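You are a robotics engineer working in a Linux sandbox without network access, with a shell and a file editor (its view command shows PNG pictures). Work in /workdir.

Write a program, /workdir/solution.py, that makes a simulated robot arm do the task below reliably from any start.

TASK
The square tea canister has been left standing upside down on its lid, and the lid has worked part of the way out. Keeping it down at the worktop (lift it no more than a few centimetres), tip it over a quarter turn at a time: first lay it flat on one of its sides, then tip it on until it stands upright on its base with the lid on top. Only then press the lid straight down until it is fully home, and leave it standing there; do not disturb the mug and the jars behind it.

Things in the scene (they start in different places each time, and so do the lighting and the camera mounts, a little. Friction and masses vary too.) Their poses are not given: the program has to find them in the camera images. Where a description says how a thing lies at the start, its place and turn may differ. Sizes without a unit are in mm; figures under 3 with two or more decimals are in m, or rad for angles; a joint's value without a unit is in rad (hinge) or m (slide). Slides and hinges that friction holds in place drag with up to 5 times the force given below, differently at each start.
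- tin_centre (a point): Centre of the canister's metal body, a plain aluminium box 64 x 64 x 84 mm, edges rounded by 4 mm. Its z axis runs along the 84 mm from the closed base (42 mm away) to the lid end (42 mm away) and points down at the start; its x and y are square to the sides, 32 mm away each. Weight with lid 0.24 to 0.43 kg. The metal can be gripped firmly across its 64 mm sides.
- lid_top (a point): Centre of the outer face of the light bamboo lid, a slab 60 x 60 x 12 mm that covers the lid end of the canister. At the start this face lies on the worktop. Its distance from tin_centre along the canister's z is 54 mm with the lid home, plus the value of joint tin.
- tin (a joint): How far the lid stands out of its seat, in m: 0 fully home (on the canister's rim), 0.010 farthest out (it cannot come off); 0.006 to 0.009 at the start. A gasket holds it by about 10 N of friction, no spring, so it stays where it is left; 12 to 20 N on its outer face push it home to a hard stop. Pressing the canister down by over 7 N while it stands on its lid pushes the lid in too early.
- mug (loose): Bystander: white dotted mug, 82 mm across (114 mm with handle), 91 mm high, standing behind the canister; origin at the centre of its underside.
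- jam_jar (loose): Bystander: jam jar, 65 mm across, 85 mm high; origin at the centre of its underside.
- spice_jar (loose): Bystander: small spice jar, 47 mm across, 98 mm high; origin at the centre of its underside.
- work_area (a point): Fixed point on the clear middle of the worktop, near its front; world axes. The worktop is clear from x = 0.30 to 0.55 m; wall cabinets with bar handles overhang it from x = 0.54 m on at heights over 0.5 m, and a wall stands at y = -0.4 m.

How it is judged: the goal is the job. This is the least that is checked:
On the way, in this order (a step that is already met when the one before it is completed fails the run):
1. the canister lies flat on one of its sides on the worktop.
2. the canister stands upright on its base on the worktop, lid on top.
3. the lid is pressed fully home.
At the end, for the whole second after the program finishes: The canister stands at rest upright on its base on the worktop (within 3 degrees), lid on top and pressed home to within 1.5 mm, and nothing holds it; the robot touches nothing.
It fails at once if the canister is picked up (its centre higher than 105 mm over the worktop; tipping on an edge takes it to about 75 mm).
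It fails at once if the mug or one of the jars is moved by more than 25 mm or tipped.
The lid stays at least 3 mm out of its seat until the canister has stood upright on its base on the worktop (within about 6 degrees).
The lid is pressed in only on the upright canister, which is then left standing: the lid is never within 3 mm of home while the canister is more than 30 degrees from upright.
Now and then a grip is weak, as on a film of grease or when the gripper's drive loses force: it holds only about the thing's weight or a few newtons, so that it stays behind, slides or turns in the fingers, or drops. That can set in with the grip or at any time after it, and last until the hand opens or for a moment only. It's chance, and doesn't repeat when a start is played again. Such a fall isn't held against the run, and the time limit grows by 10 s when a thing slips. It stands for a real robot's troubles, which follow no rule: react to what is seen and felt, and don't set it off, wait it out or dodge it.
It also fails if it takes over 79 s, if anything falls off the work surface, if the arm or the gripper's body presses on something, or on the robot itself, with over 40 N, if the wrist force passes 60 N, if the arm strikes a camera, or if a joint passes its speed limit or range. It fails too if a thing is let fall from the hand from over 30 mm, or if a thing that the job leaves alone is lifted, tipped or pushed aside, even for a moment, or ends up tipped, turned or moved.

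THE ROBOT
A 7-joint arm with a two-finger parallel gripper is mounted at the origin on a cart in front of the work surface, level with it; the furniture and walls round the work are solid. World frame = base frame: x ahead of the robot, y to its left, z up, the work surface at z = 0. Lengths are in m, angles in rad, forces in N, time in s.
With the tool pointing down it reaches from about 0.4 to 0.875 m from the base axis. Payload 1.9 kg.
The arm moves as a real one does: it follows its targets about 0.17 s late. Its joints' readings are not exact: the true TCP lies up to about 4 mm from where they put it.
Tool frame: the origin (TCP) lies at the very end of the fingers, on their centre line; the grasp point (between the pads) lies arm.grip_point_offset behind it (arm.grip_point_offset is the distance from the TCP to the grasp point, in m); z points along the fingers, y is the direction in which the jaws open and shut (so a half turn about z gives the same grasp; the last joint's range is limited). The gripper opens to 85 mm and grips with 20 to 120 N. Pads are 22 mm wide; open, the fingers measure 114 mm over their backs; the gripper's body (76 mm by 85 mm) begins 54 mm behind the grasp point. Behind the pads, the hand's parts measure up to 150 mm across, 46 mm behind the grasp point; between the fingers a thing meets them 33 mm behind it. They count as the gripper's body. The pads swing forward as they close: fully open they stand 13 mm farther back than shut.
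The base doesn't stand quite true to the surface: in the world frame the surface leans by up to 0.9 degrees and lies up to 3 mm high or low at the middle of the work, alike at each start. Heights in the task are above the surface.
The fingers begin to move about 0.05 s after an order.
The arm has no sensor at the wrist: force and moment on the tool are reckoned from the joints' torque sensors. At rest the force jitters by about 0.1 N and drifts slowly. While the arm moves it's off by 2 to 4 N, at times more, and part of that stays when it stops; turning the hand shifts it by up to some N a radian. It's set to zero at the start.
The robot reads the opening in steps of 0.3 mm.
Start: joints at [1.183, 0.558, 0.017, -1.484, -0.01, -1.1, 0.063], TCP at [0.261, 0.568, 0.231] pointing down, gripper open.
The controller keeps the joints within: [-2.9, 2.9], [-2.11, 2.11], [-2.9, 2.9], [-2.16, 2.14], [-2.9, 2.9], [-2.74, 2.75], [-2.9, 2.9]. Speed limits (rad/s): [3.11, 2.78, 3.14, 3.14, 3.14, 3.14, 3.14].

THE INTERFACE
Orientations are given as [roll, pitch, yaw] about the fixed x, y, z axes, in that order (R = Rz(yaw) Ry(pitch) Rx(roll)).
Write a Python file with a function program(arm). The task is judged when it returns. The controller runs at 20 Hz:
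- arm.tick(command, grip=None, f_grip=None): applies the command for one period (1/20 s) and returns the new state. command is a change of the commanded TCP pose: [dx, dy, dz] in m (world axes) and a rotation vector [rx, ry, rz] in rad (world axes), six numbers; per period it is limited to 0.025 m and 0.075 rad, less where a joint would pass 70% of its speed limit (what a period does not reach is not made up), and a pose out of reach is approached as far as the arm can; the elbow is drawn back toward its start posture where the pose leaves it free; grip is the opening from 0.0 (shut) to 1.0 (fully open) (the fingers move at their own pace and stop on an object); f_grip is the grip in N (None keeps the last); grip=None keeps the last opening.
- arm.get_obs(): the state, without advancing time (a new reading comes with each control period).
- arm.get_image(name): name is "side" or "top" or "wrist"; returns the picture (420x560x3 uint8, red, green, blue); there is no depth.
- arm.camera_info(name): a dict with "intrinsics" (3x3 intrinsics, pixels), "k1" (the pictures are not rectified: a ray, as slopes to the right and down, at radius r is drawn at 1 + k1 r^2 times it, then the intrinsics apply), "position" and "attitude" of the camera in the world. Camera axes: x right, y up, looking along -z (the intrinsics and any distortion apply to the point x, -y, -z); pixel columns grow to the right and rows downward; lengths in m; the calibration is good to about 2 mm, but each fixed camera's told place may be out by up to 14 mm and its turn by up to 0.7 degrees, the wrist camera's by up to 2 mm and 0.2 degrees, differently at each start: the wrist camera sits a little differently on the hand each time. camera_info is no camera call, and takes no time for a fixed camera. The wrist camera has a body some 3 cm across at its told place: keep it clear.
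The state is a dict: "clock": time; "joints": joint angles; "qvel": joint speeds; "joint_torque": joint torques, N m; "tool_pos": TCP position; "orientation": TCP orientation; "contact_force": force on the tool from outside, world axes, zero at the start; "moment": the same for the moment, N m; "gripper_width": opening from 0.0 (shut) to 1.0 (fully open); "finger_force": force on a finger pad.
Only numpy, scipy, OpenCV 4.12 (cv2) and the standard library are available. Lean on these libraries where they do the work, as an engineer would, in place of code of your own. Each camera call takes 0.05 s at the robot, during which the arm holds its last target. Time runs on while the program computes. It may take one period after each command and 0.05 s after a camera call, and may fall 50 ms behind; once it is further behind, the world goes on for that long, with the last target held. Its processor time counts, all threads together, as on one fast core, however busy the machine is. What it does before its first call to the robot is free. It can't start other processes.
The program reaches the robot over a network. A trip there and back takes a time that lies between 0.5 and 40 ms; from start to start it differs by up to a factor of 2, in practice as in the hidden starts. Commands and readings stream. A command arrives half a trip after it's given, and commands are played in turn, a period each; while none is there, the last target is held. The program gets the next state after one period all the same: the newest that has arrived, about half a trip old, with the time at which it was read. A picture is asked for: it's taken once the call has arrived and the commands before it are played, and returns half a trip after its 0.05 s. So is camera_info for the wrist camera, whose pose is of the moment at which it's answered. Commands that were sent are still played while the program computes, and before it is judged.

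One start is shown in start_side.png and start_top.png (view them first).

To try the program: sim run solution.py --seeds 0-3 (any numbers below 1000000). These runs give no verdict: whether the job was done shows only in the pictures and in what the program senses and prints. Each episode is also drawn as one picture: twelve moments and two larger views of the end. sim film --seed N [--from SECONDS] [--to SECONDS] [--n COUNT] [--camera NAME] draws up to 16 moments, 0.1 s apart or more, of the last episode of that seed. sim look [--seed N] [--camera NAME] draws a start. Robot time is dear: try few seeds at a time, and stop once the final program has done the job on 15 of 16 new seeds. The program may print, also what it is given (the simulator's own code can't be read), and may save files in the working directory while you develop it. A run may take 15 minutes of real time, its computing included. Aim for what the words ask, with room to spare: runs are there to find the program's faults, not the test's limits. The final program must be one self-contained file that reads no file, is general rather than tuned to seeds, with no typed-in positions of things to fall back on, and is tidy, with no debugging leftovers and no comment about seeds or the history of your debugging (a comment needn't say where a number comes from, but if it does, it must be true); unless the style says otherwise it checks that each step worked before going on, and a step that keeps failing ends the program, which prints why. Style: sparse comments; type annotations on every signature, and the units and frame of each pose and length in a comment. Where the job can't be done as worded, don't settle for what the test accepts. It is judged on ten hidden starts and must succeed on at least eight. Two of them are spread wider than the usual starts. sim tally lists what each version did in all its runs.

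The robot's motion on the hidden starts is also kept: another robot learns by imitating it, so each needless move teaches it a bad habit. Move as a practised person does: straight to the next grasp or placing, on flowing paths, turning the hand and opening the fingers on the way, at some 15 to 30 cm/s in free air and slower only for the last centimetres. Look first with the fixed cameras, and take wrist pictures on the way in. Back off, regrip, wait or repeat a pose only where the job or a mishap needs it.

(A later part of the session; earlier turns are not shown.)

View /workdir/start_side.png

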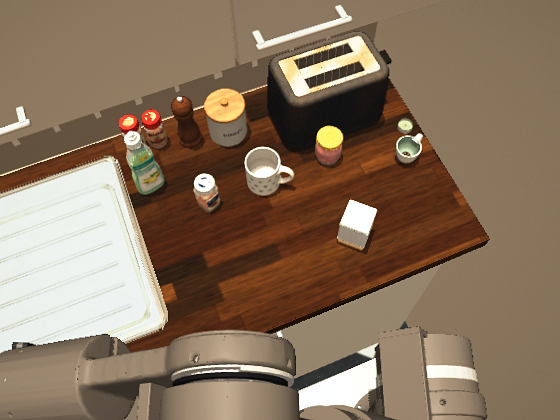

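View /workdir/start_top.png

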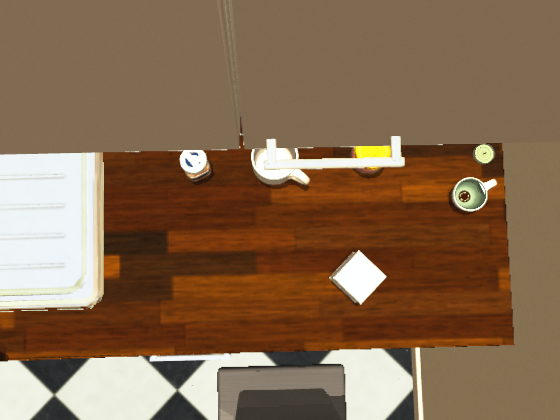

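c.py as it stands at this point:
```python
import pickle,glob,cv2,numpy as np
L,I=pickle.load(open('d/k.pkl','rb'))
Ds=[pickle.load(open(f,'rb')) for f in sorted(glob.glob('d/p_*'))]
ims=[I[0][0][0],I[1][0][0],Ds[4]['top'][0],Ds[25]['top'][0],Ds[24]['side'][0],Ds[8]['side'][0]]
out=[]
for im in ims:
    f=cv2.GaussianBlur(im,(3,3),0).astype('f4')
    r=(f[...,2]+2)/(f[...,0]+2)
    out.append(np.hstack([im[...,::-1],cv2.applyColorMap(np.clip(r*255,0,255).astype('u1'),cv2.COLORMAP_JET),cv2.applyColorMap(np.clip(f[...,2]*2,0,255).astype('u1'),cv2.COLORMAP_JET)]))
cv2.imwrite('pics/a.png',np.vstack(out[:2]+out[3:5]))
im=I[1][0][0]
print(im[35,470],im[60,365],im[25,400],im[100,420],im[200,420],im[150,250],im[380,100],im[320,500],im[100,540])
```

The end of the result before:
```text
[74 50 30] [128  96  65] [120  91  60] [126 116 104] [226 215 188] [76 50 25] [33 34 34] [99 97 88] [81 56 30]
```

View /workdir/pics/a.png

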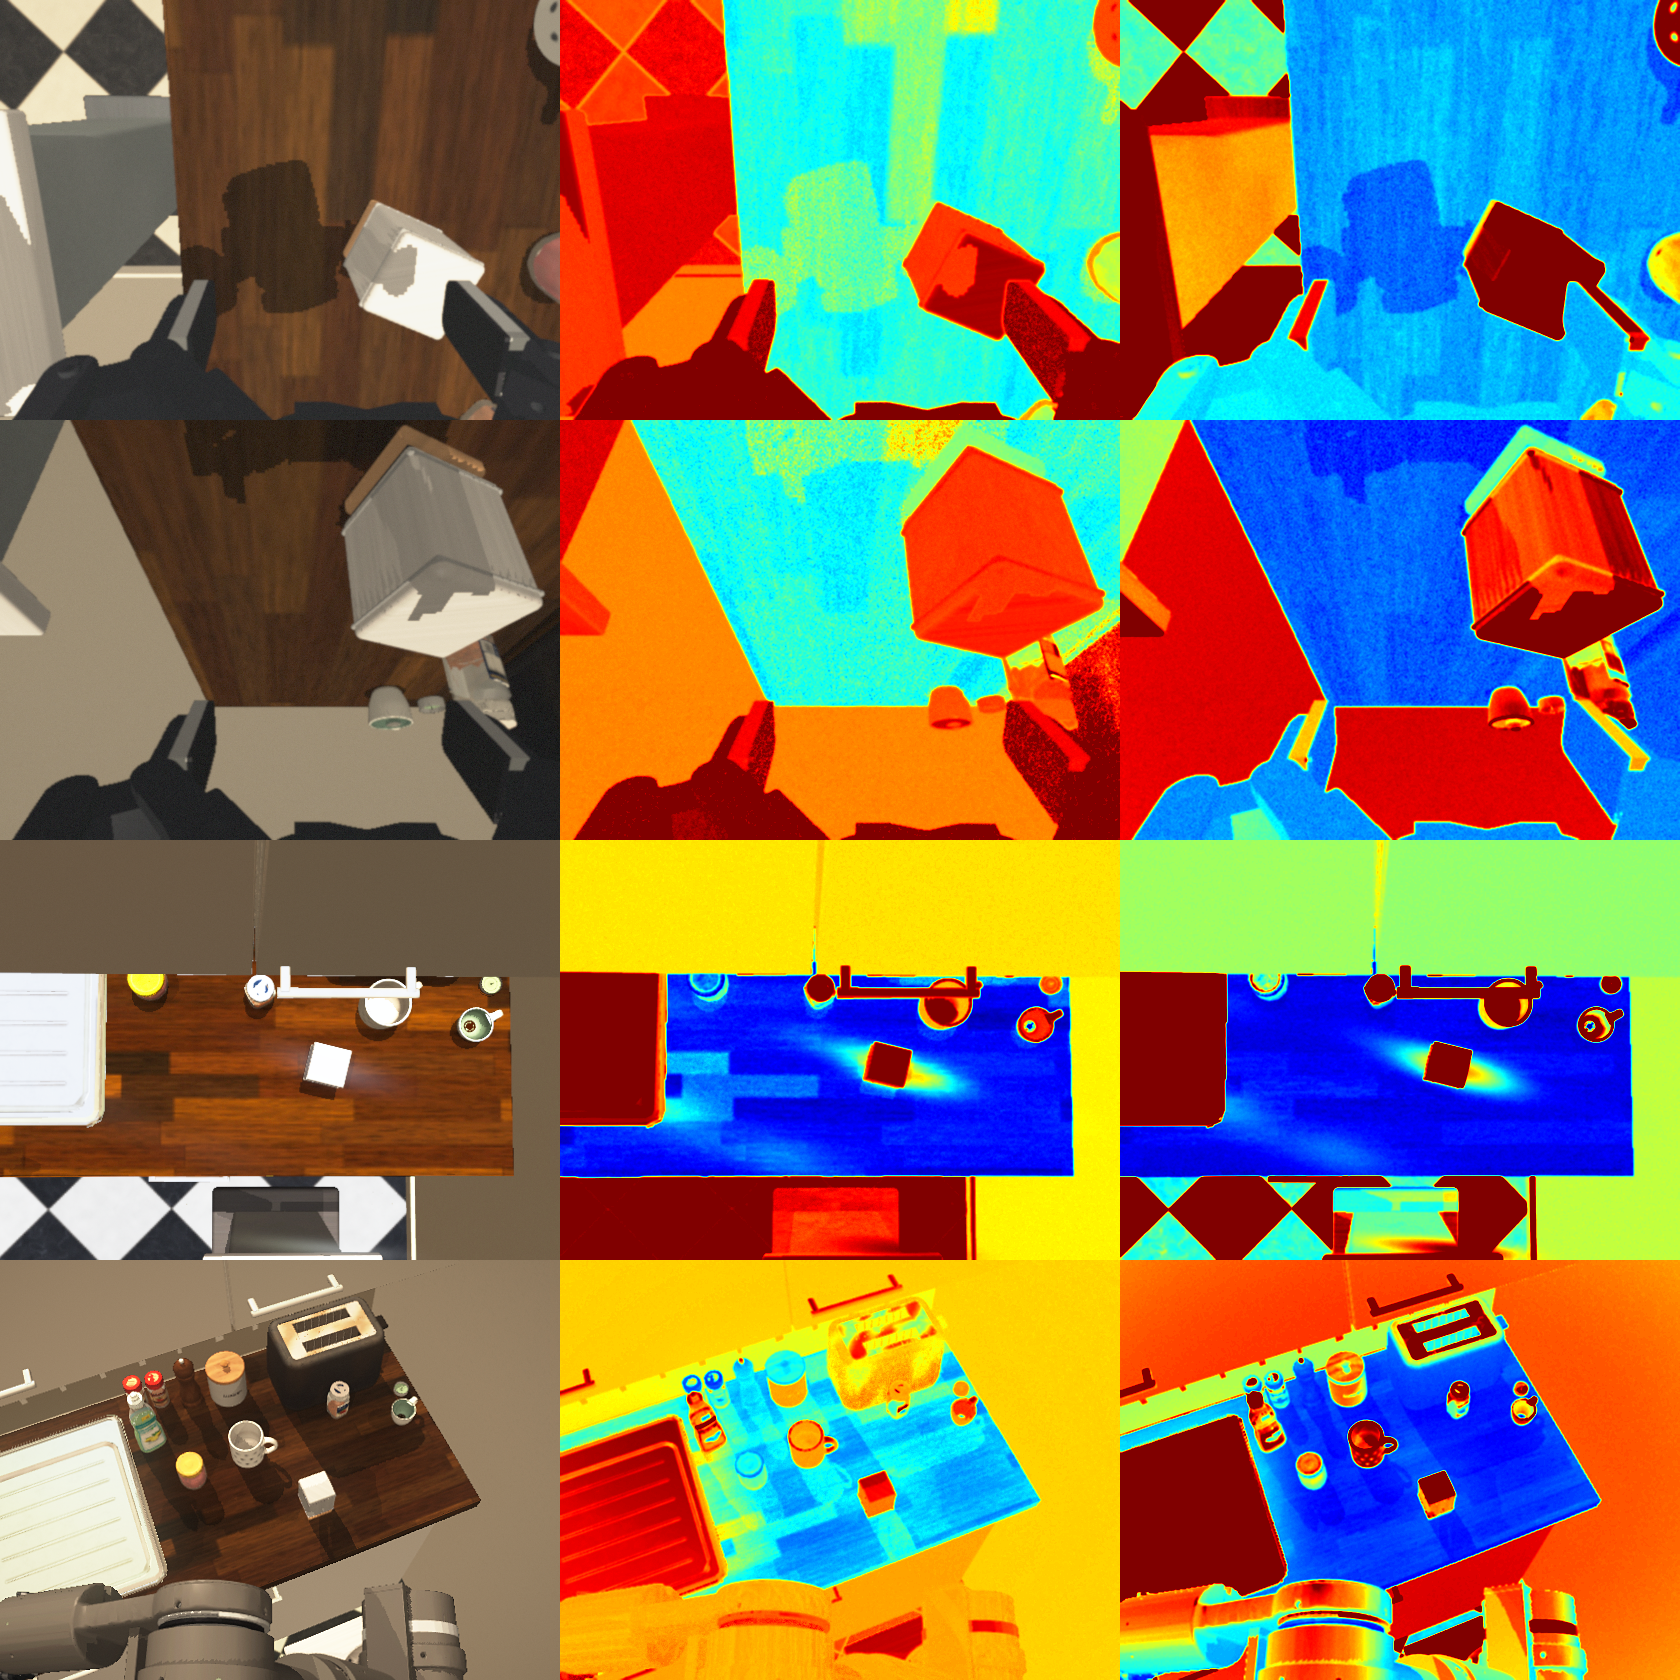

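```bash
cd /workdir; cat > solution.py <<'E'
"""Tip the upside-down tea canister upright in two quarter turns, then press its lid home.

Lengths are in m, angles in rad, forces in N, times in s; the frame is the world's unless stated.

Hand and canister always keep their y axis level, so a pose is (x, y, z, heading, pitch) with
R = Rz(heading) Rx(pi) Ry(pitch).
  hand:  the grasp point. Pitch 0 points down; positive pitch points the fingers along the heading.
  tin:   the centre of the metal body. Pitch 0 stands on the lid, pi/2 lies with the lid along the
         heading, pi stands upright. A sixth number is how far the lid stands out.
"""
from __future__ import annotations

import itertools
from dataclasses import dataclass
from typing import Any, Callable, Iterator

import cv2
import numpy as np
from scipy.interpolate import BPoly, make_interp_spline
from scipy.ndimage import distance_transform_edt, map_coordinates
from scipy.spatial.transform import Rotation
from scipy.stats import qmc

Array = np.ndarray

DT = 0.05
QUARTER = np.pi / 2
INVERTED, LYING, UPRIGHT = 0, 1, 2  # quarter turns of pitch

# Canister, in m, in its own frame.
BODY = np.array([0.032, 0.032, 0.042])  # half sizes
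LID = np.array([0.030, 0.030, 0.006])  # half sizes
EDGE_RADIUS = 0.004
USUAL_GAP = 0.0075

# Arm: each joint's axis, and the offset (m) to the next joint, in the link's frame.
JOINT_AXES = np.array([[0, 0, 1], [0, 1, 0], [0, 0, 1], [0, -1, 0], [0, 0, 1], [0, -1, 0], [0, 0, 1.0]])
LINKS = np.array([[0, 0.09, 0.3014], [0, 0, 0.5098], [0, -0.0698, 0], [0, 0, 0.3957],
                  [0, -0.054, 0], [0, 0, 0.3037], [0, 0, 0]])  # ends at the grasp point
JOINT_RANGE = np.array([2.9, 2.11, 2.9, 2.16, 2.9, 2.74, 2.9])

# Bounding balls (x, y, z, radius) in m: about the grasp point in the tool frame, about the wrist
# centre in the forearm's frame, and about the canister's centre in its frame.
HAND_BALLS = np.array(
    [[0, side * y, z, r] for side in (-1, 1)
     for y, z, r in ((0.047, -0.004, 0.014), (0.047, -0.024, 0.014), (0.055, -0.046, 0.021), (0.042, -0.072, 0.026))]
    + [[0, 0, -0.09, 0.047], [0, 0, -0.14, 0.045], [0, 0, -0.22, 0.042], [0.073, -0.018, -0.124, 0.023]])
ARM_BALLS = np.array([[0, 0, 0, 0.054], [0, 0.05, 0, 0.054], [0, 0.105, 0, 0.056], [0, 0.054, -0.13, 0.054],
                      [0, 0.054, -0.21, 0.056], [0, 0.054, -0.29, 0.058], [0, 0.054, -0.396, 0.085]])
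TIN_BALLS = np.array([[x, y, z, 0.019] for x in (-0.016, 0.016) for y in (-0.016, 0.016) for z in (-0.027, 0.01, 0.048)])

# Fixed furniture as boxes (lowest corner, highest corner), in m.
FURNITURE = np.array([[[0.54, -2, 0.5], [2, 2, 2]],  # wall cabinets and their handles
                      [[-2, -2, -2], [2, -0.4, 2]],  # side wall
                      [[0.66, -2, 0], [2, 2, 0.23]],  # appliances along the back
                      [[0.375, 0.33, 0], [2, 2, 0.025]]])  # drain board
CLEAR_X = (0.30, 0.55)  # the clear strip of the worktop, m
CLUTTER_HEIGHT = 0.10  # m, no less than the mug and jars

# Places (x, y in m; heading) where the arm has room to go on with the canister, lying or upright.
ROOMY = {LYING: [(x, y, h) for x, y, hs in ((0.465, 0.04, (1.57, -1.57)), (0.455, 0.10, (1.7, -1.45)),
                                            (0.44, 0.16, (1.8, -1.35)), (0.43, 0.21, (1.9,))) for h in hs],
         UPRIGHT: [(0.465, 0.02), (0.455, 0.08), (0.44, 0.14), (0.425, 0.20)]}

GRIP_DEPTH = 0.027  # m of canister behind the grasp point, along the fingers
GRIP_FORCE = 80.0
STANDOFF = 0.075  # m from the look pose to the grasp, along the fingers
TIP_LIFT = 0.008  # m under the canister's lowest edge while it turns
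LANDING_LIFT = 0.004  # m under the canister where the turn ends
PRESS_LIMIT = 50.0


class JobFailed(Exception):
    """A step keeps failing, or cannot be done safely."""


# ---------------------------------------------------------------- geometry

def frame(pose: Array) -> Array:
    """Rotation matrices (..., 3, 3) of poses (..., 5 or 6)."""
    ch, sh, cp, sp = np.cos(pose[..., 3]), np.sin(pose[..., 3]), np.cos(pose[..., 4]), np.sin(pose[..., 4])
    rows = [ch * cp, sh, ch * sp, sh * cp, -ch, sh * sp, sp, 0 * sp, -cp]
    return np.stack(rows, -1).reshape(*pose.shape[:-1], 3, 3)


def place(pose: Array, points: Array) -> Array:
    """World positions (..., n, 3) of points (n, 3) given in the frames of the poses, m."""
    return pose[..., None, :3] + points @ frame(pose).swapaxes(-1, -2)


def wrap(angle: Array | float) -> Array | float:
    return (angle + np.pi) % (2 * np.pi) - np.pi


def ease(s: Array | float) -> Array:
    s = np.clip(s, 0, 1)
    return s * s * (3 - 2 * s)


def backed(hand: Array, distance: float) -> Array:
    """The hand pose drawn back along the fingers by a distance in m."""
    return np.r_[hand[:3] - distance * frame(hand)[:, 2], hand[3:]]


def raised(pose: Array, height: float) -> Array:
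    """The pose moved up by a height in m."""
    return np.r_[pose[:2], pose[2] + height, pose[3:]]


def extent(dx: Array | float, dz: Array | float, gap: float) -> Array:
    """How far (m) the canister reaches from its centre along the unit vector (dx, 0, dz) of its frame."""
    body = (BODY[0] - EDGE_RADIUS) * abs(dx) + (BODY[2] - EDGE_RADIUS) * abs(dz) + EDGE_RADIUS
    return np.maximum(body, LID[0] * abs(dx) + (BODY[2] + 2 * LID[2] + gap) * dz)


def rest_height(pitch: Array | float, gap: float) -> Array:
    """Height (m) of the canister's centre over its lowest point."""
    return extent(np.sin(pitch), np.cos(pitch), gap)


def underside(tin: Array) -> float:
    """World z (m) of the canister's lowest point."""
    return float(tin[2] - rest_height(tin[4], tin[5]))


def posture(tin: Array) -> int:
    return round(tin[4] / QUARTER)


def resting(x: float, y: float, level: float, heading: float, turns: int, gap: float) -> Array:
    """Pose of the canister on a worktop at world z = level (m)."""
    return np.array([x, y, level + rest_height(turns * QUARTER, gap), heading, turns * QUARTER, gap])


@dataclass
class Grip:
    point: Array  # the grasp point in the canister's frame, m
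    pitch: float  # the hand's pitch less the canister's

    @staticmethod
    def between(hand: Array, tin: Array) -> Grip:
        return Grip((hand[:3] - tin[:3]) @ frame(tin), hand[4] - tin[4])

    @staticmethod
    def over_edge(tin: Array, lean: float) -> Grip:
        """The deepest hold on the metal under the upper edge on the heading's side."""
        pitch = -lean - tin[4]
        back = -np.array([np.sin(pitch), 0, np.cos(pitch)])
        corner = np.sign(back) * BODY
        inset = (GRIP_DEPTH + corner @ back - extent(back[0], back[2], tin[5])) / np.abs(back).sum()
        return Grip(corner - inset * np.sign(back), pitch)

    def hand(self, tin: Array) -> Array:
        return np.concatenate([tin[..., :3] + frame(tin) @ self.point, tin[..., 3:5] + [0, self.pitch]], -1)

    def tin(self, hand: Array, gap: float) -> Array:
        tin = np.r_[hand[:4], hand[4] - self.pitch, gap]
        tin[:3] -= frame(tin) @ self.point
        return tin


# ---------------------------------------------------------------- paths

def tipping_edge(turns: int, gap: float) -> Array:
    """Middle of the edge that the canister tips over from this posture, in its frame, m."""
    if turns == INVERTED:
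        return np.array([-LID[0], 0, BODY[2] + 2 * LID[2] + gap])
    return np.array([-BODY[0], 0, -BODY[2]])


def tipped(tin: Array, edge: Array, turns: int, level: float) -> Array:
    """Where the canister comes to rest if the edge (its frame, m) stays in place."""
    end = resting(tin[0], tin[1], level, tin[3], turns, tin[5])
    end[:2] += ((frame(tin) - frame(end)) @ edge)[:2]
    return end


def roll_path(start: Array, end: Array, edge: Array, lift: float, count: int) -> Array:
    """Canister poses that turn it about the edge (its frame, m), kept a lift (m) over the worktop."""
    s = np.linspace(0, 1, count)
    path = np.linspace(start, end, count)
    arm = (frame(path) @ edge)[:, :2]
    path[:, :2] += np.linspace(arm[0], arm[-1], count) - arm
    level = underside(end)
    air = np.interp(s, [0, 0.12, 0.8, 1], [underside(start) - level, lift, lift, min(lift, LANDING_LIFT)])
    path[:, 2] = level + air + rest_height(path[:, 4], start[5])
    return path


def transit_path(start: Array, goal: Array, astride: bool, count: int) -> Array:
    """Hand poses through free air; fingers astride the canister are drawn off it before they swing."""
    s = np.linspace(0, 1, count)
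    span = np.linalg.norm(goal[:3] - start[:3])
    leave = backed(start, 0.08)[:3] if astride else start[:3] + (goal[:3] - start[:3]) / 3
    arrive = goal[:3] + (start[:3] - goal[:3]) / 4 * [1, 1, 0] + [0, 0, min(0.02, span / 4)]
    points = BPoly(np.array([start[:3], leave, arrive, goal[:3]])[:, None], [0, 1])(s)
    heading = ease((s - 0.3) / 0.7) if astride else s
    pitch = (s + ease(s)) / 2 if astride else s
    return np.c_[points, start[3] + heading * (goal[3] - start[3]), start[4] + pitch * (goal[4] - start[4])]


def entry_path(start: Array, goal: Array, count: int) -> Array:
    """Hand poses that line up with the goal first and come in along its fingers."""
    s = np.linspace(0, 1, count)[:, None]
    along = np.r_[frame(goal)[:, 2], 0, 0]
    ahead = along * ((goal - start) @ along)
    return start + s * ahead + ease(s / 0.55) * (goal - start - ahead)


# ---------------------------------------------------------------- arm model and planning

def kinematics(joints: Array) -> tuple[Array, Array, Array]:
    """Joint origins and grasp point (n, 8, 3) in m, link frames (n, 7, 3, 3) and Jacobians (n, 6, 7)."""
    turns = Rotation.from_rotvec((joints[..., None] * JOINT_AXES).reshape(-1, 3)).as_matrix()
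    frames = np.stack(list(itertools.accumulate(turns.reshape(-1, 7, 3, 3).swapaxes(0, 1), np.matmul)), 1)
    origins = np.zeros((len(joints), 8, 3))
    origins[:, 1:] = np.cumsum((frames @ LINKS[..., None])[..., 0], 1)
    axes = (frames @ JOINT_AXES[..., None])[..., 0]
    jacobian = np.concatenate([np.cross(axes, origins[:, 7:] - origins[:, :7]), axes], -1)
    return origins, frames, jacobian.swapaxes(1, 2)


def track(joints: Array, paths: Array) -> tuple[Array, Array]:
    """Least-motion joints (n, k, 7) along hand paths (n, k, 5), and the centres of ARM_BALLS (m)."""
    q = np.tile(joints, (len(paths), 1))
    states, balls = [], []
    origins, frames, jacobian = kinematics(q)
    for goal in paths.swapaxes(0, 1):
        for _ in range(2):
            turn = np.cross(frames[:, 6] * [-1, -1, 1], frame(goal), axis=1).sum(2) / 2
            error = np.c_[goal[:, :3] - origins[:, 7], turn][..., None]
            inverse = jacobian.swapaxes(1, 2)
            q = q + (inverse @ np.linalg.solve(jacobian @ inverse + 1e-4 * np.eye(6), error))[..., 0]
            origins, frames, jacobian = kinematics(q)
        states.append(q)
        balls.append(origins[:, 5, None] + ARM_BALLS[:, :3] @ frames[:, 4].swapaxes(1, 2))
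    return np.stack(states, 1), np.stack(balls, 1)


@dataclass
class Clutter:
    """Level distance (m) to the things behind the canister, on a grid."""
    corner: Array  # world x, y of the first cell, m
    cell: float  # m
    distance: Array

    def clearance(self, centres: Array, radii: Array) -> Array:
        """Least distance (m) from each set of balls to the clutter and the furniture."""
        x, y, z = np.moveaxis(centres.astype(np.float32), -1, 0)
        rows = np.clip((x - self.corner[0]) / self.cell + 0.5, 0, self.distance.shape[0] - 1).astype(int)
        columns = np.clip((y - self.corner[1]) / self.cell + 0.5, 0, self.distance.shape[1] - 1).astype(int)
        squared = self.distance[rows, columns] ** 2 + np.maximum(z - CLUTTER_HEIGHT, 0) ** 2
        for low, high in FURNITURE.astype(np.float32):
            squared = np.minimum(squared, sum((v - np.clip(v, a, b)) ** 2 for v, a, b in zip((x, y, z), low, high)))
        return (np.sqrt(squared) - radii).min(-1)


def hazard(joints: Array, hands: Array, tins: Array | None, clutter: Clutter) -> Array:
    """How far (m) each hand path (n, k, 5) and its canister poses cut into the margins of safety."""
    states, arm = track(joints, hands)
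    hand = place(hands, HAND_BALLS[:, :3])
    shortfalls = [0.028 - clutter.clearance(arm, ARM_BALLS[:, 3]),
                  0.016 - clutter.clearance(hand, HAND_BALLS[:, 3]),
                  0.016 - (hand[..., 2] - HAND_BALLS[:, 3]).min(-1),
                  0.2 * (np.abs(states) - JOINT_RANGE + [0.2, 0.2, 0.2, 0.04, 0.2, 0.2, 0.2]).max(-1)]
    if tins is not None:
        shortfalls.append(0.010 - clutter.clearance(place(tins, TIN_BALLS[:, :3]), TIN_BALLS[:, 3]))
    return sum(np.maximum(shortfall.max(1), 0) for shortfall in shortfalls)


def effort(hands: Array) -> Array:
    """Rough time (s) that hand paths (n, k, 5) take."""
    steps = np.diff(hands, axis=1) / [0.2, 0.2, 0.2, 1.2, 1.0]
    return np.linalg.norm(steps, axis=-1).sum(1)


@dataclass
class Plan:
    look: Array  # hand pose for the wrist picture
    start: Array  # canister pose that the plan expects
    lean: float = 0.0  # of the hand at the grasp, toward the heading
    end: Array | None = None  # canister pose after the tip


def tip_options(tin: Array, hand: Array) -> Iterator[tuple[Plan, float]]:
    """Ways to tip the canister a quarter turn, each with how awkward it is (in s)."""
    turns, level = posture(tin), underside(tin)
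    edge = tipping_edge(turns, tin[5])
    sides = range(-4, 5) if turns == INVERTED else (-4, 0, 4)
    leans = (0.7, 0.5, 0.3) if turns == INVERTED else (0.45, 0.3)
    for side, lean in itertools.product(sides, leans):
        start = tin + [0, 0, 0, side * QUARTER, 0, 0]
        if not -2.6 < start[3] < 3.3:
            continue
        look = backed(Grip.over_edge(start, lean).hand(start), STANDOFF)
        natural = tipped(start, edge, turns + 1, level)
        places = ROOMY[turns + 1]
        if turns == LYING:
            headings = {start[3], np.copysign(QUARTER, start[3])}
            places = [(*xy, heading) for xy in places for heading in headings]
        for x, y, heading in places:
            if abs(heading - start[3]) < 1.9:
                end = resting(x, y, level, heading, turns + 1, tin[5])
                slide = np.linalg.norm(end[:2] - natural[:2])
                yield Plan(look, start, lean, end), 5 * slide + abs(heading - start[3]) + 2 * (leans[0] - lean)


def press_poses(tin: Array, heading: float) -> tuple[Array, Array]:
    """Hand poses for the look at the upright canister, and with the shut fingers just over its lid."""
    top = tin[2] + BODY[2] + 2 * LID[2] + tin[5]
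    above = np.array([tin[0], tin[1], top + 0.027, heading, 0])
    return backed(above + [0, 0, 0.006, 0, 0.15], 0.02), above


def choose(costs: Array, hazards: Array, what: str) -> int:
    best = int(np.argmin(costs + 400 * hazards))
    if hazards[best] > 0.016:
        raise JobFailed(f"there is no room to {what}")
    return best


def plan_tip(tin: Array, hand: Array, joints: Array, astride: bool, clutter: Clutter) -> Plan:
    plans, awkward = zip(*tip_options(tin, hand))
    edge = tipping_edge(posture(tin), tin[5])
    hands, tins = [], []
    for plan in plans:
        tins.append(roll_path(plan.start, plan.end, edge, TIP_LIFT, 11))
        held = Grip.over_edge(plan.start, plan.lean).hand(tins[-1])
        hands.append(np.vstack([transit_path(hand, plan.look, astride, 13), (plan.look + held[0]) / 2,
                                held, backed(held[-1], 0.05)]))
    hands = np.array(hands)
    hazards = hazard(joints, hands, np.array(tins), clutter)
    return plans[choose(np.array(awkward) + effort(hands), hazards, "tip the canister")]


def plan_press(tin: Array, hand: Array, joints: Array, astride: bool, clutter: Clutter) -> Plan:
    poses = [press_poses(tin, hand[3] + turn) for turn in (0, -0.7, 0.7)]
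    hands = np.array([np.vstack([transit_path(hand, look, astride, 13), above, raised(above, -0.02)])
                      for look, above in poses])
    return Plan(poses[choose(effort(hands), hazard(joints, hands, None, clutter), "press the lid")][0], tin)


# ---------------------------------------------------------------- vision

def box_edges(count: int) -> tuple[Array, Array, Array]:
    """Points along the 12 edges of the cube [-1, 1]^3, their directions, and their two faces' normals."""
    points, directions, faces = [], [], []
    for axis, a, b in itertools.product(range(3), (-1, 1), (-1, 1)):
        along, first, second = np.roll(np.eye(3), -axis, 0)
        points.append(a * first + b * second + np.linspace(-0.8, 0.8, count)[:, None] * along)
        directions.append(along)
        faces.append([a * first, b * second])
    return np.array(points), np.array(directions), np.array(faces)


COARSE_EDGES, FINE_EDGES = box_edges(4), box_edges(12)
CORNERS = np.array(list(itertools.product((-1, 1), repeat=3)))
SCATTER = qmc.Sobol(6, seed=1).random(2048) * 2 - 1


def tin_boxes(gap: Array | float) -> list[tuple[Array, Array, float]]:
    """Body and lid as (centre, half sizes, visible rounding) in the canister's frame, m."""
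    lid_centre = np.multiply.outer(BODY[2] + LID[2] + gap, [0, 0, 1])
    return [(0 * lid_centre, BODY, 0.0025), (lid_centre, LID, 0.001)]


class View:
    """A picture and its camera. The canister shows as a step up in blue from the wood."""

    def __init__(self, image: Array, info: dict, position: Array, rotation: Array) -> None:
        self.image = image
        self.intrinsics, self.k1 = info["intrinsics"], info["k1"]
        self.position = position  # m
        self.axes = rotation * [1, -1, -1]  # right, down, ahead
        self.blue = np.log(image[..., 2].astype(np.float32) + 10)
        self.usable = np.ones(image.shape[:2], np.uint8)

    def project(self, points: Array) -> Array:
        """Pixels (column, row) of world points in m."""
        local = (points - self.position) @ self.axes
        slope = local[..., :2] / np.maximum(local[..., 2:], 0.01)
        squared = np.minimum(slope[..., :1] ** 2 + slope[..., 1:] ** 2, 1.5)
        return slope * (1 + self.k1 * squared) * self.intrinsics[0, 0] + self.intrinsics[:2, 2]

    def on_plane(self, pixel: Array, z: float) -> Array:
        """World point (m) seen at the pixel, at the height z (m)."""
        slope = cv2.undistortPoints(np.float32([[pixel]]), self.intrinsics, np.array([self.k1, 0, 0, 0]))
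        ray = self.axes @ np.r_[slope.ravel(), 1]
        return self.position + ray * (z - self.position[2]) / ray[2]

    def paint(self, mask: Array, points: Array, value: int) -> None:
        cv2.fillConvexPoly(mask, cv2.convexHull(self.project(points).round().astype(np.int32)), value)

    def mask_hand(self, hand: Array, opening: float) -> None:
        """Leave out the pixels of the gripper, whose pads stand the opening (m) apart."""
        boxes = [([0, 0, -0.085], [0.04, 0.05, 0.03])]
        for side in (-1, 1):
            boxes.append(([0, side * (opening / 2 + 0.006), -0.015], [0.014, 0.008, 0.031]))
            boxes.append(([0, side * (opening / 2 + 0.012), -0.055], [0.021, 0.024, 0.022]))
        for centre, half in boxes:
            self.paint(self.usable, place(hand, centre + CORNERS * half), 0)

    def sample(self, layer: Array, pixels: Array) -> Array:
        flat = pixels.astype(np.float32).reshape(len(pixels), -1, 2)
        return cv2.remap(layer, flat, None, cv2.INTER_LINEAR).reshape(pixels.shape[:-1] + layer.shape[2:])

    def outline(self, tins: Array, edges: tuple[Array, Array, Array]) -> tuple[Array, Array, Array]:
        """For canister poses (n, 6): pixels along its edges, outward normals, and which are on the outline."""
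        points, directions, faces = edges
        rotation = frame(tins)
        eye = ((self.position - tins[:, :3])[:, None] @ rotation)[:, 0]
        boxes = tin_boxes(tins[:, 5])
        parts = []
        for index, (centre, half, radius) in enumerate(boxes):
            inner = centre[:, None, None] + points * (half - radius)
            sight = eye[:, None] - inner.mean(2)
            facing = np.einsum("nek,efk->nef", sight, faces) > 0
            outward = np.cross(sight, directions)
            outward *= (np.sign((outward * faces.sum(1)).sum(-1)) / np.linalg.norm(outward, axis=-1))[..., None]
            local = inner + radius * outward[:, :, None]
            other_centre, other_half, _ = boxes[1 - index]
            shown = ~ray_meets_box(eye - other_centre, local - eye[:, None, None], other_half)
            if index == 0:
                shown |= (eye[:, 2] < BODY[2])[:, None, None]
            shown &= (facing[..., 0] != facing[..., 1])[..., None]
            world = tins[:, None, :3] + local.reshape(len(tins), -1, 3) @ rotation.swapaxes(1, 2)
            pixels = self.project(world).reshape(*local.shape[:-1], 2)
            along = pixels[:, :, -1] - pixels[:, :, 0]
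            normal = along[..., ::-1] * [1, -1] / (np.linalg.norm(along, axis=-1, keepdims=True) + 1e-9)
            middle = self.project(tins[:, :3] + (rotation @ centre[..., None])[..., 0])
            normal *= np.sign((normal * (pixels[:, :, 0] - middle[:, None])).sum(-1, keepdims=True))
            parts.append((pixels, np.broadcast_to(normal[:, :, None], pixels.shape), shown))
        pixels, normals, shown = (np.concatenate(part, 1) for part in zip(*parts))
        pixels, normals = pixels.reshape(len(tins), -1, 2), normals.reshape(len(tins), -1, 2)
        return pixels, normals, shown.reshape(len(tins), -1) & (self.sample(self.usable, pixels) > 0)

    def pixel_size(self, tin: Array) -> float:
        """Width (m) of a pixel at the canister."""
        return np.linalg.norm(tin[:3] - self.position) / self.intrinsics[0, 0]

    def shortlist(self, tins: Array, count: int) -> Array:
        """The poses whose outlines lie best on the blurred edges of the picture."""
        blur = max(1.5, 0.003 / self.pixel_size(tins[0]))
        fall = -np.dstack([cv2.Sobel(self.blue, -1, 1, 0), cv2.Sobel(self.blue, -1, 0, 1)])
        fall = cv2.GaussianBlur(fall * self.usable[..., None], (0, 0), blur)
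        pixels, normals, shown = self.outline(tins, COARSE_EDGES)
        strength = np.sqrt(np.maximum((self.sample(fall, pixels) * normals).sum(-1), 0))
        return tins[np.argsort(-(strength * shown).sum(1) / (shown.sum(1) + 8))[:count]]

    def refine(self, tin: Array, prior: Array, sigma: Array) -> tuple[Array, float]:
        """Snap the outline to the edges; returns the pose and the share of the outline that was found."""
        size = self.pixel_size(tin)
        smooth = cv2.GaussianBlur(self.blue, (0, 0), 0.9)
        nudges = np.vstack([np.zeros(6), 0.01 * np.diag(sigma)])
        for reach in (0.008, 0.006, 0.004, 0.003, 0.002, 0.002):
            pixels, normals, shown = self.outline(tin + nudges, FINE_EDGES)
            if shown[0].sum() < 12:
                return tin, 0.0
            pixels, normals = pixels[:, shown[0]], normals[0, shown[0]]
            span = max(3.0, reach / size)
            offsets = np.arange(-span - 1, span + 1.01, 0.25)
            profile = self.sample(smooth, pixels[0][:, None] + offsets[:, None] * normals[:, None])
            fall = profile[:, :-8] - profile[:, 8:]
            miss, found = offsets[4:-4][fall.argmax(1)], fall.max(1) > 0.16
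            slopes = ((pixels[1:] - pixels[0]) * normals).sum(-1).T / 0.01
            step = np.zeros(6)
            for _ in range(4):
                weight = found / (1 + ((miss - slopes @ step) / (span / 3)) ** 2) / 2
                step = np.linalg.lstsq(np.vstack([slopes * weight[:, None], np.eye(6)]),
                                       np.r_[miss * weight, (prior - tin) / sigma], rcond=None)[0]
            tin = tin + step * sigma
        return tin, float(np.mean(found & (np.abs(miss - slopes @ step) < max(1.5, 0.0012 / size))))

    def find(self, guess: Array, spread: Array, sigma: Array, tries: int, keep: int) -> tuple[Array, float]:
        """Best fit within the spread of the guess; sigma is how far each number may yield to the edges."""
        starts = self.shortlist(guess + np.vstack([np.zeros(6), SCATTER[:tries] * spread]), keep)
        return max((self.refine(start, start, sigma) for start in starts), key=lambda fit: fit[1])

    def colours(self, tin: Array) -> tuple[Array, Array]:
        """Blue over red for the pixels of the metal, and for those of the lid."""
        mask = np.zeros_like(self.usable)
        lid_in_front = ((self.position - tin[:3]) @ frame(tin))[2] > BODY[2]
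        boxes = list(enumerate(tin_boxes(tin[5]), 1))
        for label, (centre, half, _) in boxes if lid_in_front else boxes[::-1]:
            self.paint(mask, place(tin, centre + CORNERS * (half - 0.001)), label)
        metal, lid = (self.image[mask * self.usable == label] + 1.0 for label in (1, 2))
        return metal[:, 2] / metal[:, 0], lid[:, 2] / lid[:, 0]


def ray_meets_box(origins: Array, directions: Array, half: Array) -> Array:
    """Whether lines from origins (n, 3) along directions (n, a, b, 3) cross the centred box, m."""
    origins = origins[:, None, None]
    meets = True
    for j, k in ((0, 1), (1, 2), (2, 0)):
        dj, dk = directions[..., j], directions[..., k]
        meets = meets & (abs(origins[..., j] * dk - origins[..., k] * dj) < half[j] * abs(dk) + half[k] * abs(dj))
    return meets


def find_at_start(top: View, side: View) -> tuple[Array, Array]:
    """The upside-down canister's pose as the top camera and the side camera each have it."""
    sigma = np.array([0.02, 0.02, 1e-4, 0.3, 1e-4, 1e-4])
    bright = np.uint8(top.image[..., 2] > 0.6 * np.percentile(top.image[..., 2], 99.5))
    cores = np.uint8(cv2.distanceTransform(bright, cv2.DIST_L2, 3) > 13)
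    _, _, stats, centres = cv2.connectedComponentsWithStats(cores)
    fits = []
    for area, centre in zip(stats[1:, cv2.CC_STAT_AREA], centres[1:]):
        x, y, _ = top.on_plane(centre, 0.10)
        if area < 900 and CLEAR_X[0] < x < CLEAR_X[1] + 0.04:
            guess = resting(x, y, 0, 0, INVERTED, USUAL_GAP)
            fits.append(top.find(guess, np.array([0.006, 0.006, 0, 0.8, 0, 0]), sigma, 64, 2))
    above, support = max(fits, key=lambda fit: fit[1], default=(None, 0))
    if support < 0.6:
        raise JobFailed("the top camera does not show the canister")
    aslant, support = side.find(above, np.array([0.045, 0.045, 0, 0, 0, 0]), sigma * [1, 1, 1, 0.1, 1, 1], 256, 2)
    return above, aslant if support > 0.5 else above


def map_clutter(views: list[View], sightings: tuple[Array, Array], tin: Array) -> Clutter:
    """What both fixed cameras show to be no wood; the canister serves to line the two pictures up."""
    corner, cell = np.array([0.25, -0.4]), 0.004  # m
    x, y = np.meshgrid(corner[0] + cell * np.arange(115), corner[1] + cell * np.arange(220), indexing="ij")
    strip = (x > CLEAR_X[0] + 0.03) & (x < CLEAR_X[1]) & (abs(y) < 0.3)
    slices = []
    for view, seen in zip(views, sightings):
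        shift = seen[:2] - tin[:2]
        colours = np.array([view.sample(view.image, view.project(np.dstack([x + shift[0], y + shift[1], 0 * x + z])))
                            for z in (0.07, 0.09)])
        wood = np.median(colours[0][strip], 0)
        slices.append((colours[..., 2] > 2 * wood[2] + 45) | (colours[..., 1] > 1.6 * wood[1] + 55))
    under_cabinets = x > 0.61
    taken = ((slices[0] | under_cabinets) & slices[1]).any(0) & (x > CLEAR_X[1] - 0.02) & (y < 0.305)
    local = (np.dstack([x, y]) - tin[:2]) @ frame(tin)[:2, :2]
    taken &= np.abs(local).max(-1) > BODY[0] + 0.011
    taken[-1] = True
    return Clutter(corner, cell, np.float32(distance_transform_edt(~taken) * cell))


# ---------------------------------------------------------------- the robot

class Robot:
    """Smooth motion of the hand, and its senses."""

    def __init__(self, arm: Any) -> None:
        self.arm = arm
        self.state = arm.get_obs()
        self.tool_offset = arm.grip_point_offset  # m from the grasp point to the TCP
        self.target = np.array([0, 0, 0, self.state["orientation"][2], 0])  # commanded hand pose
        self.target = self.hand()
        self.sent = self.state["tool_pos"], Rotation.from_euler("xyz", self.state["orientation"])
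        self.wrist = arm.camera_info("wrist")
        tool = self.sent[1].as_matrix()
        # The wrist camera's place (m, from the grasp point) and turn, in the tool frame.
        self.mount = (self.wrist["position"] - self.target[:3]) @ tool, tool.T @ attitude(self.wrist)

    def hand(self) -> Array:
        """The measured hand pose."""
        tool = Rotation.from_euler("xyz", self.state["orientation"]).as_matrix()
        heading = self.target[3] + wrap(np.arctan2(tool[0, 1], -tool[1, 1]) - self.target[3])
        return np.r_[self.state["tool_pos"] - self.tool_offset * tool[:, 2], heading, np.arctan2(tool[2, 0], -tool[2, 2])]

    @property
    def force(self) -> Array:
        return self.state["contact_force"]

    @property
    def opening(self) -> float:
        """Distance between the pads, m."""
        return 0.085 * self.state["gripper_width"]

    def step(self, target: Array, grip: float | None = None) -> None:
        """Command a hand pose for one period."""
        tool = frame(target)
        position, rotation = target[:3] + self.tool_offset * tool[:, 2], Rotation.from_matrix(tool)
        command = np.r_[position - self.sent[0], (rotation * self.sent[1].inv()).as_rotvec()]
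        self.state = self.arm.tick(command, grip, GRIP_FORCE)
        self.target, self.sent = target, (position, rotation)

    def hold(self, seconds: float, grip: float | None = None) -> None:
        for _ in range(round(seconds / DT)):
            self.step(self.target, grip)

    def follow(self, path: Array, speed: float = 0.28, turn_rate: float = 1.15, grip: float | None = None,
               stop: Callable[[], bool] | None = None) -> bool:
        """Run along hand poses at up to the speed (m/s) and turn rate (rad/s); False if stopped early."""
        joints = track(self.state["joints"], path[None])[0][0]
        steps = np.diff(path, axis=0)
        times = np.linalg.norm([np.linalg.norm(steps[:, :3], axis=1) / speed,
                                np.linalg.norm(steps[:, 3:], axis=1) / turn_rate,
                                np.abs(np.diff(joints, axis=0)).max(1) / 1.9], 6, axis=0)
        times = np.r_[0, np.cumsum(times + 1e-6)]
        curve = make_interp_spline(times, path, k=2)
        ramp = np.hanning(int(np.clip(times[-1] / DT, 4, 9)) + 2)[1:-1]
        progress = np.cumsum(np.convolve(np.ones(int(times[-1] / DT) + 1), ramp))
        for target in curve(progress / progress[-1] * times[-1]):
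            self.step(target, grip)
            if stop is not None and stop():
                return False
        return True

    def work_fingers(self, grip: float) -> None:
        """Open (1) or shut (0) the fingers, and wait until they stand."""
        self.hold(3 * DT, grip)
        for _ in range(30):
            before = self.opening
            self.hold(DT)
            if abs(self.opening - before) < 0.0005:
                break

    def resync(self) -> None:
        """At rest: take up the measured pose if the controller has dropped part of a command."""
        error = self.hand() - self.target
        if np.linalg.norm(error[:3]) > 0.006 or np.abs(error[3:]).max() > 0.03:
            self.target = self.hand()
            self.sent = self.state["tool_pos"], Rotation.from_euler("xyz", self.state["orientation"])

    def touch_down(self, depth: float, force: float) -> bool:
        """Creep down by at most the depth (m) until something pushes back with the force (N)."""
        readings = [self.force[2]]
        for _ in range(round(depth / 0.0006)):
            self.step(raised(self.target, -0.0006))
            if self.force[2] - np.median(readings[-10:]) > force:
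                self.step(raised(self.target, 0.0012))
                return True
            readings.append(self.force[2])
        return False

    def fixed_view(self, name: str) -> View:
        info = self.arm.camera_info(name)
        return View(self.arm.get_image(name), info, info["position"], attitude(info))

    def wrist_view(self) -> View:
        """A wrist picture, placed in the world midway between the camera's poses before and after it."""
        before, image, after = self.arm.camera_info("wrist"), self.arm.get_image("wrist"), self.arm.camera_info("wrist")
        rotation = Rotation.from_euler("xyz", [before["attitude"], after["attitude"]]).mean().as_matrix()
        return self.masked(image, (before["position"] + after["position"]) / 2, rotation)

    def in_hand_view(self) -> View:
        """A wrist picture, true to the last measured hand pose."""
        hand = self.hand()
        return self.masked(self.arm.get_image("wrist"), hand[:3] + frame(hand) @ self.mount[0], frame(hand) @ self.mount[1])

    def masked(self, image: Array, position: Array, rotation: Array) -> View:
        view = View(image, self.wrist, position, rotation)
        hand = self.hand()
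        level_camera = View(image, self.wrist, hand[:3] + frame(hand) @ self.mount[0], frame(hand) @ self.mount[1])
        level_camera.mask_hand(hand, self.opening)
        view.usable = level_camera.usable
        return view


def attitude(info: dict) -> Array:
    return Rotation.from_euler("xyz", info["attitude"]).as_matrix()
E
cat > t1.py <<'E'
import pickle,glob,cv2,numpy as np,time
from solution import *
np.set_printoptions(precision=3,suppress=True,linewidth=150)
Ds=[pickle.load(open(f,'rb')) for f in sorted(glob.glob('d/p_*'))]
mk=lambda im,c:View(im,c,c['position'],attitude(c))
q0=Ds[0]['obs']['joints'];h0=np.array([.2608,.5676,.2304+.0187,1.14,0])
out=[];S=[]
for i,D in enumerate(Ds):
    t=time.process_time()
    top,side=mk(*D['top']),mk(*D['side'])
    a,b=find_at_start(top,side);tin=(a+b)/2
    cl=map_clutter([top,side],(a,b),tin);t1=time.process_time();S.append((tin,cl))
    try: p=plan_tip(tin,h0,q0,False,cl);r=(p.start[3].round(2),p.lean,p.end[[0,1,3]])
    except JobFailed as e: r=e
    print(i,a[[0,1,3]],(b-a)[[0,1,3]],r,'%.2f %.2f'%(t1-t,time.process_time()-t1))
    X,Y=np.meshgrid(.25+.004*np.arange(115),-.4+.004*np.arange(220),indexing='ij')
    im=top.sample(top.image,top.project(np.dstack([X+a[0]-tin[0],Y+a[1]-tin[1],X*0+.09]))).copy()
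    m=cl.distance==0; im[m]=im[m]*.5+[0,0,127]
    out.append(cv2.resize(im[::-1,::-1,::-1],None,fx=2,fy=2,interpolation=0))
pickle.dump(S,open('d/S.pkl','wb'))
cv2.imwrite('pics/a.png',np.vstack([np.hstack(out[i:i+4]) for i in range(0,32,4)]))
E
OMP_NUM_THREADS=1 python3 t1.py
```

View /workdir/pics/a.png

```text
0 [ 0.439  0.117 -0.04 ] [ 0.004  0.012 -0.011] (np.float64(1.53), 0.7, array([0.44, 0.16, 1.8 ])) 0.31 0.08
1 [ 0.491  0.048 -0.42 ] [-0.021  0.008  0.005] there is no room to tip the canister 0.22 0.07
2 [ 0.533 -0.058 -0.151] [ 0.008  0.005 -0.003] (np.float64(1.42), 0.7, array([0.455, 0.1  , 1.7  ])) 0.20 0.08
3 [0.47  0.057 0.503] [ 0.005 -0.025  0.002] (np.float64(2.08), 0.5, array([0.43, 0.21, 1.9 ])) 0.22 0.06
4 [ 0.516  0.143 -0.501] [0.012 0.011 0.001] there is no room to tip the canister 0.16 0.09
5 [0.385 0.241 0.373] [-0.003  0.004  0.006] (np.float64(1.95), 0.7, array([0.43, 0.21, 1.9 ])) 0.18 0.08
6 [ 0.437  0.272 -0.021] [-0.006  0.012  0.005] (np.float64(1.55), 0.7, array([0.43, 0.21, 1.9 ])) 0.17 0.08
7 [ 0.501  0.117 -0.661] [ 0.001 -0.003  0.013] there is no room to tip the canister 0.24 0.08
8 [ 0.417  0.067 -0.698] [0.032 0.003 0.008] (np.float64(-2.26), 0.3, array([ 0.44,  0.16, -1.35])) 0.24 0.07
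9 [ 0.494  0.098 -0.048] [-0.025  0.013 -0.008] (np.float64(1.52), 0.7, array([0.455, 0.1  , 1.7  ])) 0.17 0.09
10 [0.442 0.138 0.586] [-0.004  0.015  0.005] (np.float64(2.16), 0.7, array([0.44, 0.16, 1.8 ])) 0.19 0.07
11 [ 0.422  0.091 -0.589] [-0.004 -0.013  0.009] there is no room to tip the canister 0.20 0.07
12 [ 0.478  0.225 -0.165] [-0.024 -0.009  0.007] (np.float64(1.41), 0.7, array([0.43, 0.21, 1.9 ])) 0.16 0.08
13 [ 0.492 -0.065 -0.084] [ 0.009 -0.012 -0.005] (np.float64(1.48), 0.7, array([0.455, 0.1  , 1.7  ])) 0.15 0.08
14 [ 0.532  0.232 -0.111] [-0.006  0.     0.004] (np.float64(1.46), 0.7, array([0.43, 0.21, 1.9 ])) 0.15 0.09
15 [ 0.454  0.105 -0.439] [-0.011 -0.     0.009] there is no room to tip the canister 0.29 0.07
16 [0.486 0.012 0.093] [-0.005  0.005 -0.003] (np.float64(1.66), 0.5, array([0.43, 0.21, 1.9 ])) 0.15 0.08
17 [ 0.485  0.077 -0.027] [ 0.022  0.002 -0.001] (np.float64(1.54), 0.7, array([0.455, 0.1  , 1.7  ])) 0.18 0.09
18 [0.437 0.083 0.127] [ 0.008 -0.017 -0.003] (np.float64(1.7), 0.7, array([0.44, 0.16, 1.8 ])) 0.16 0.08
19 [0.429 0.167 0.374] [ 0.001 -0.009 -0.002] (np.float64(1.94), 0.7, array([0.43, 0.21, 1.9 ])) 0.16 0.08
20 [ 0.437 -0.042 -0.016] [ 0.015  0.011 -0.002] (np.float64(1.55), 0.7, array([0.44, 0.16, 1.8 ])) 0.19 0.10
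21 [0.499 0.096 0.635] [-0.033 -0.012  0.005] (np.float64(2.21), 0.5, array([0.43, 0.21, 1.9 ])) 0.15 0.07
22 [0.499 0.005 0.256] [-0.004  0.006  0.003] (np.float64(1.83), 0.7, array([0.44, 0.16, 1.8 ])) 0.18 0.07
23 [ 0.484  0.11  -0.167] [-0.01   0.008  0.007] (np.float64(1.41), 0.7, array([0.455, 0.1  , 1.7  ])) 0.16 0.08
24 [ 0.414 -0.032  0.009] [ 0.009  0.011 -0.008] there is no room to tip the canister 0.16 0.08
25 [ 0.475 -0.037 -0.238] [ 0.017 -0.027 -0.004] (np.float64(1.33), 0.7, array([0.455, 0.1  , 1.7  ])) 0.26 0.10
26 [ 0.395  0.116 -0.214] [ 0.014 -0.004  0.002] (np.float64(-1.78), 0.5, array([ 0.44,  0.16, -1.35])) 0.19 0.07
27 [ 0.427  0.201 -0.212] [-0.019  0.01  -0.009] (np.float64(-1.79), 0.5, array([ 0.44,  0.16, -1.35])) 0.22 0.07
28 [ 0.412  0.119 -0.582] [-0.005 -0.007  0.007] there is no room to tip the canister 0.16 0.08
29 [0.464 0.059 0.078] [-0.007  0.01  -0.013] (np.float64(1.64), 0.7, array([0.44, 0.16, 1.8 ])) 0.17 0.08
30 [0.491 0.141 0.392] [ 0.021  0.011 -0.005] (np.float64(1.96), 0.7, array([0.44, 0.16, 1.8 ])) 0.18 0.09
31 [ 0.504 -0.014  0.129] [-0.026 -0.012  0.   ] (np.float64(1.7), 0.7, array([0.44, 0.16, 1.8 ])) 0.19 0.09
```

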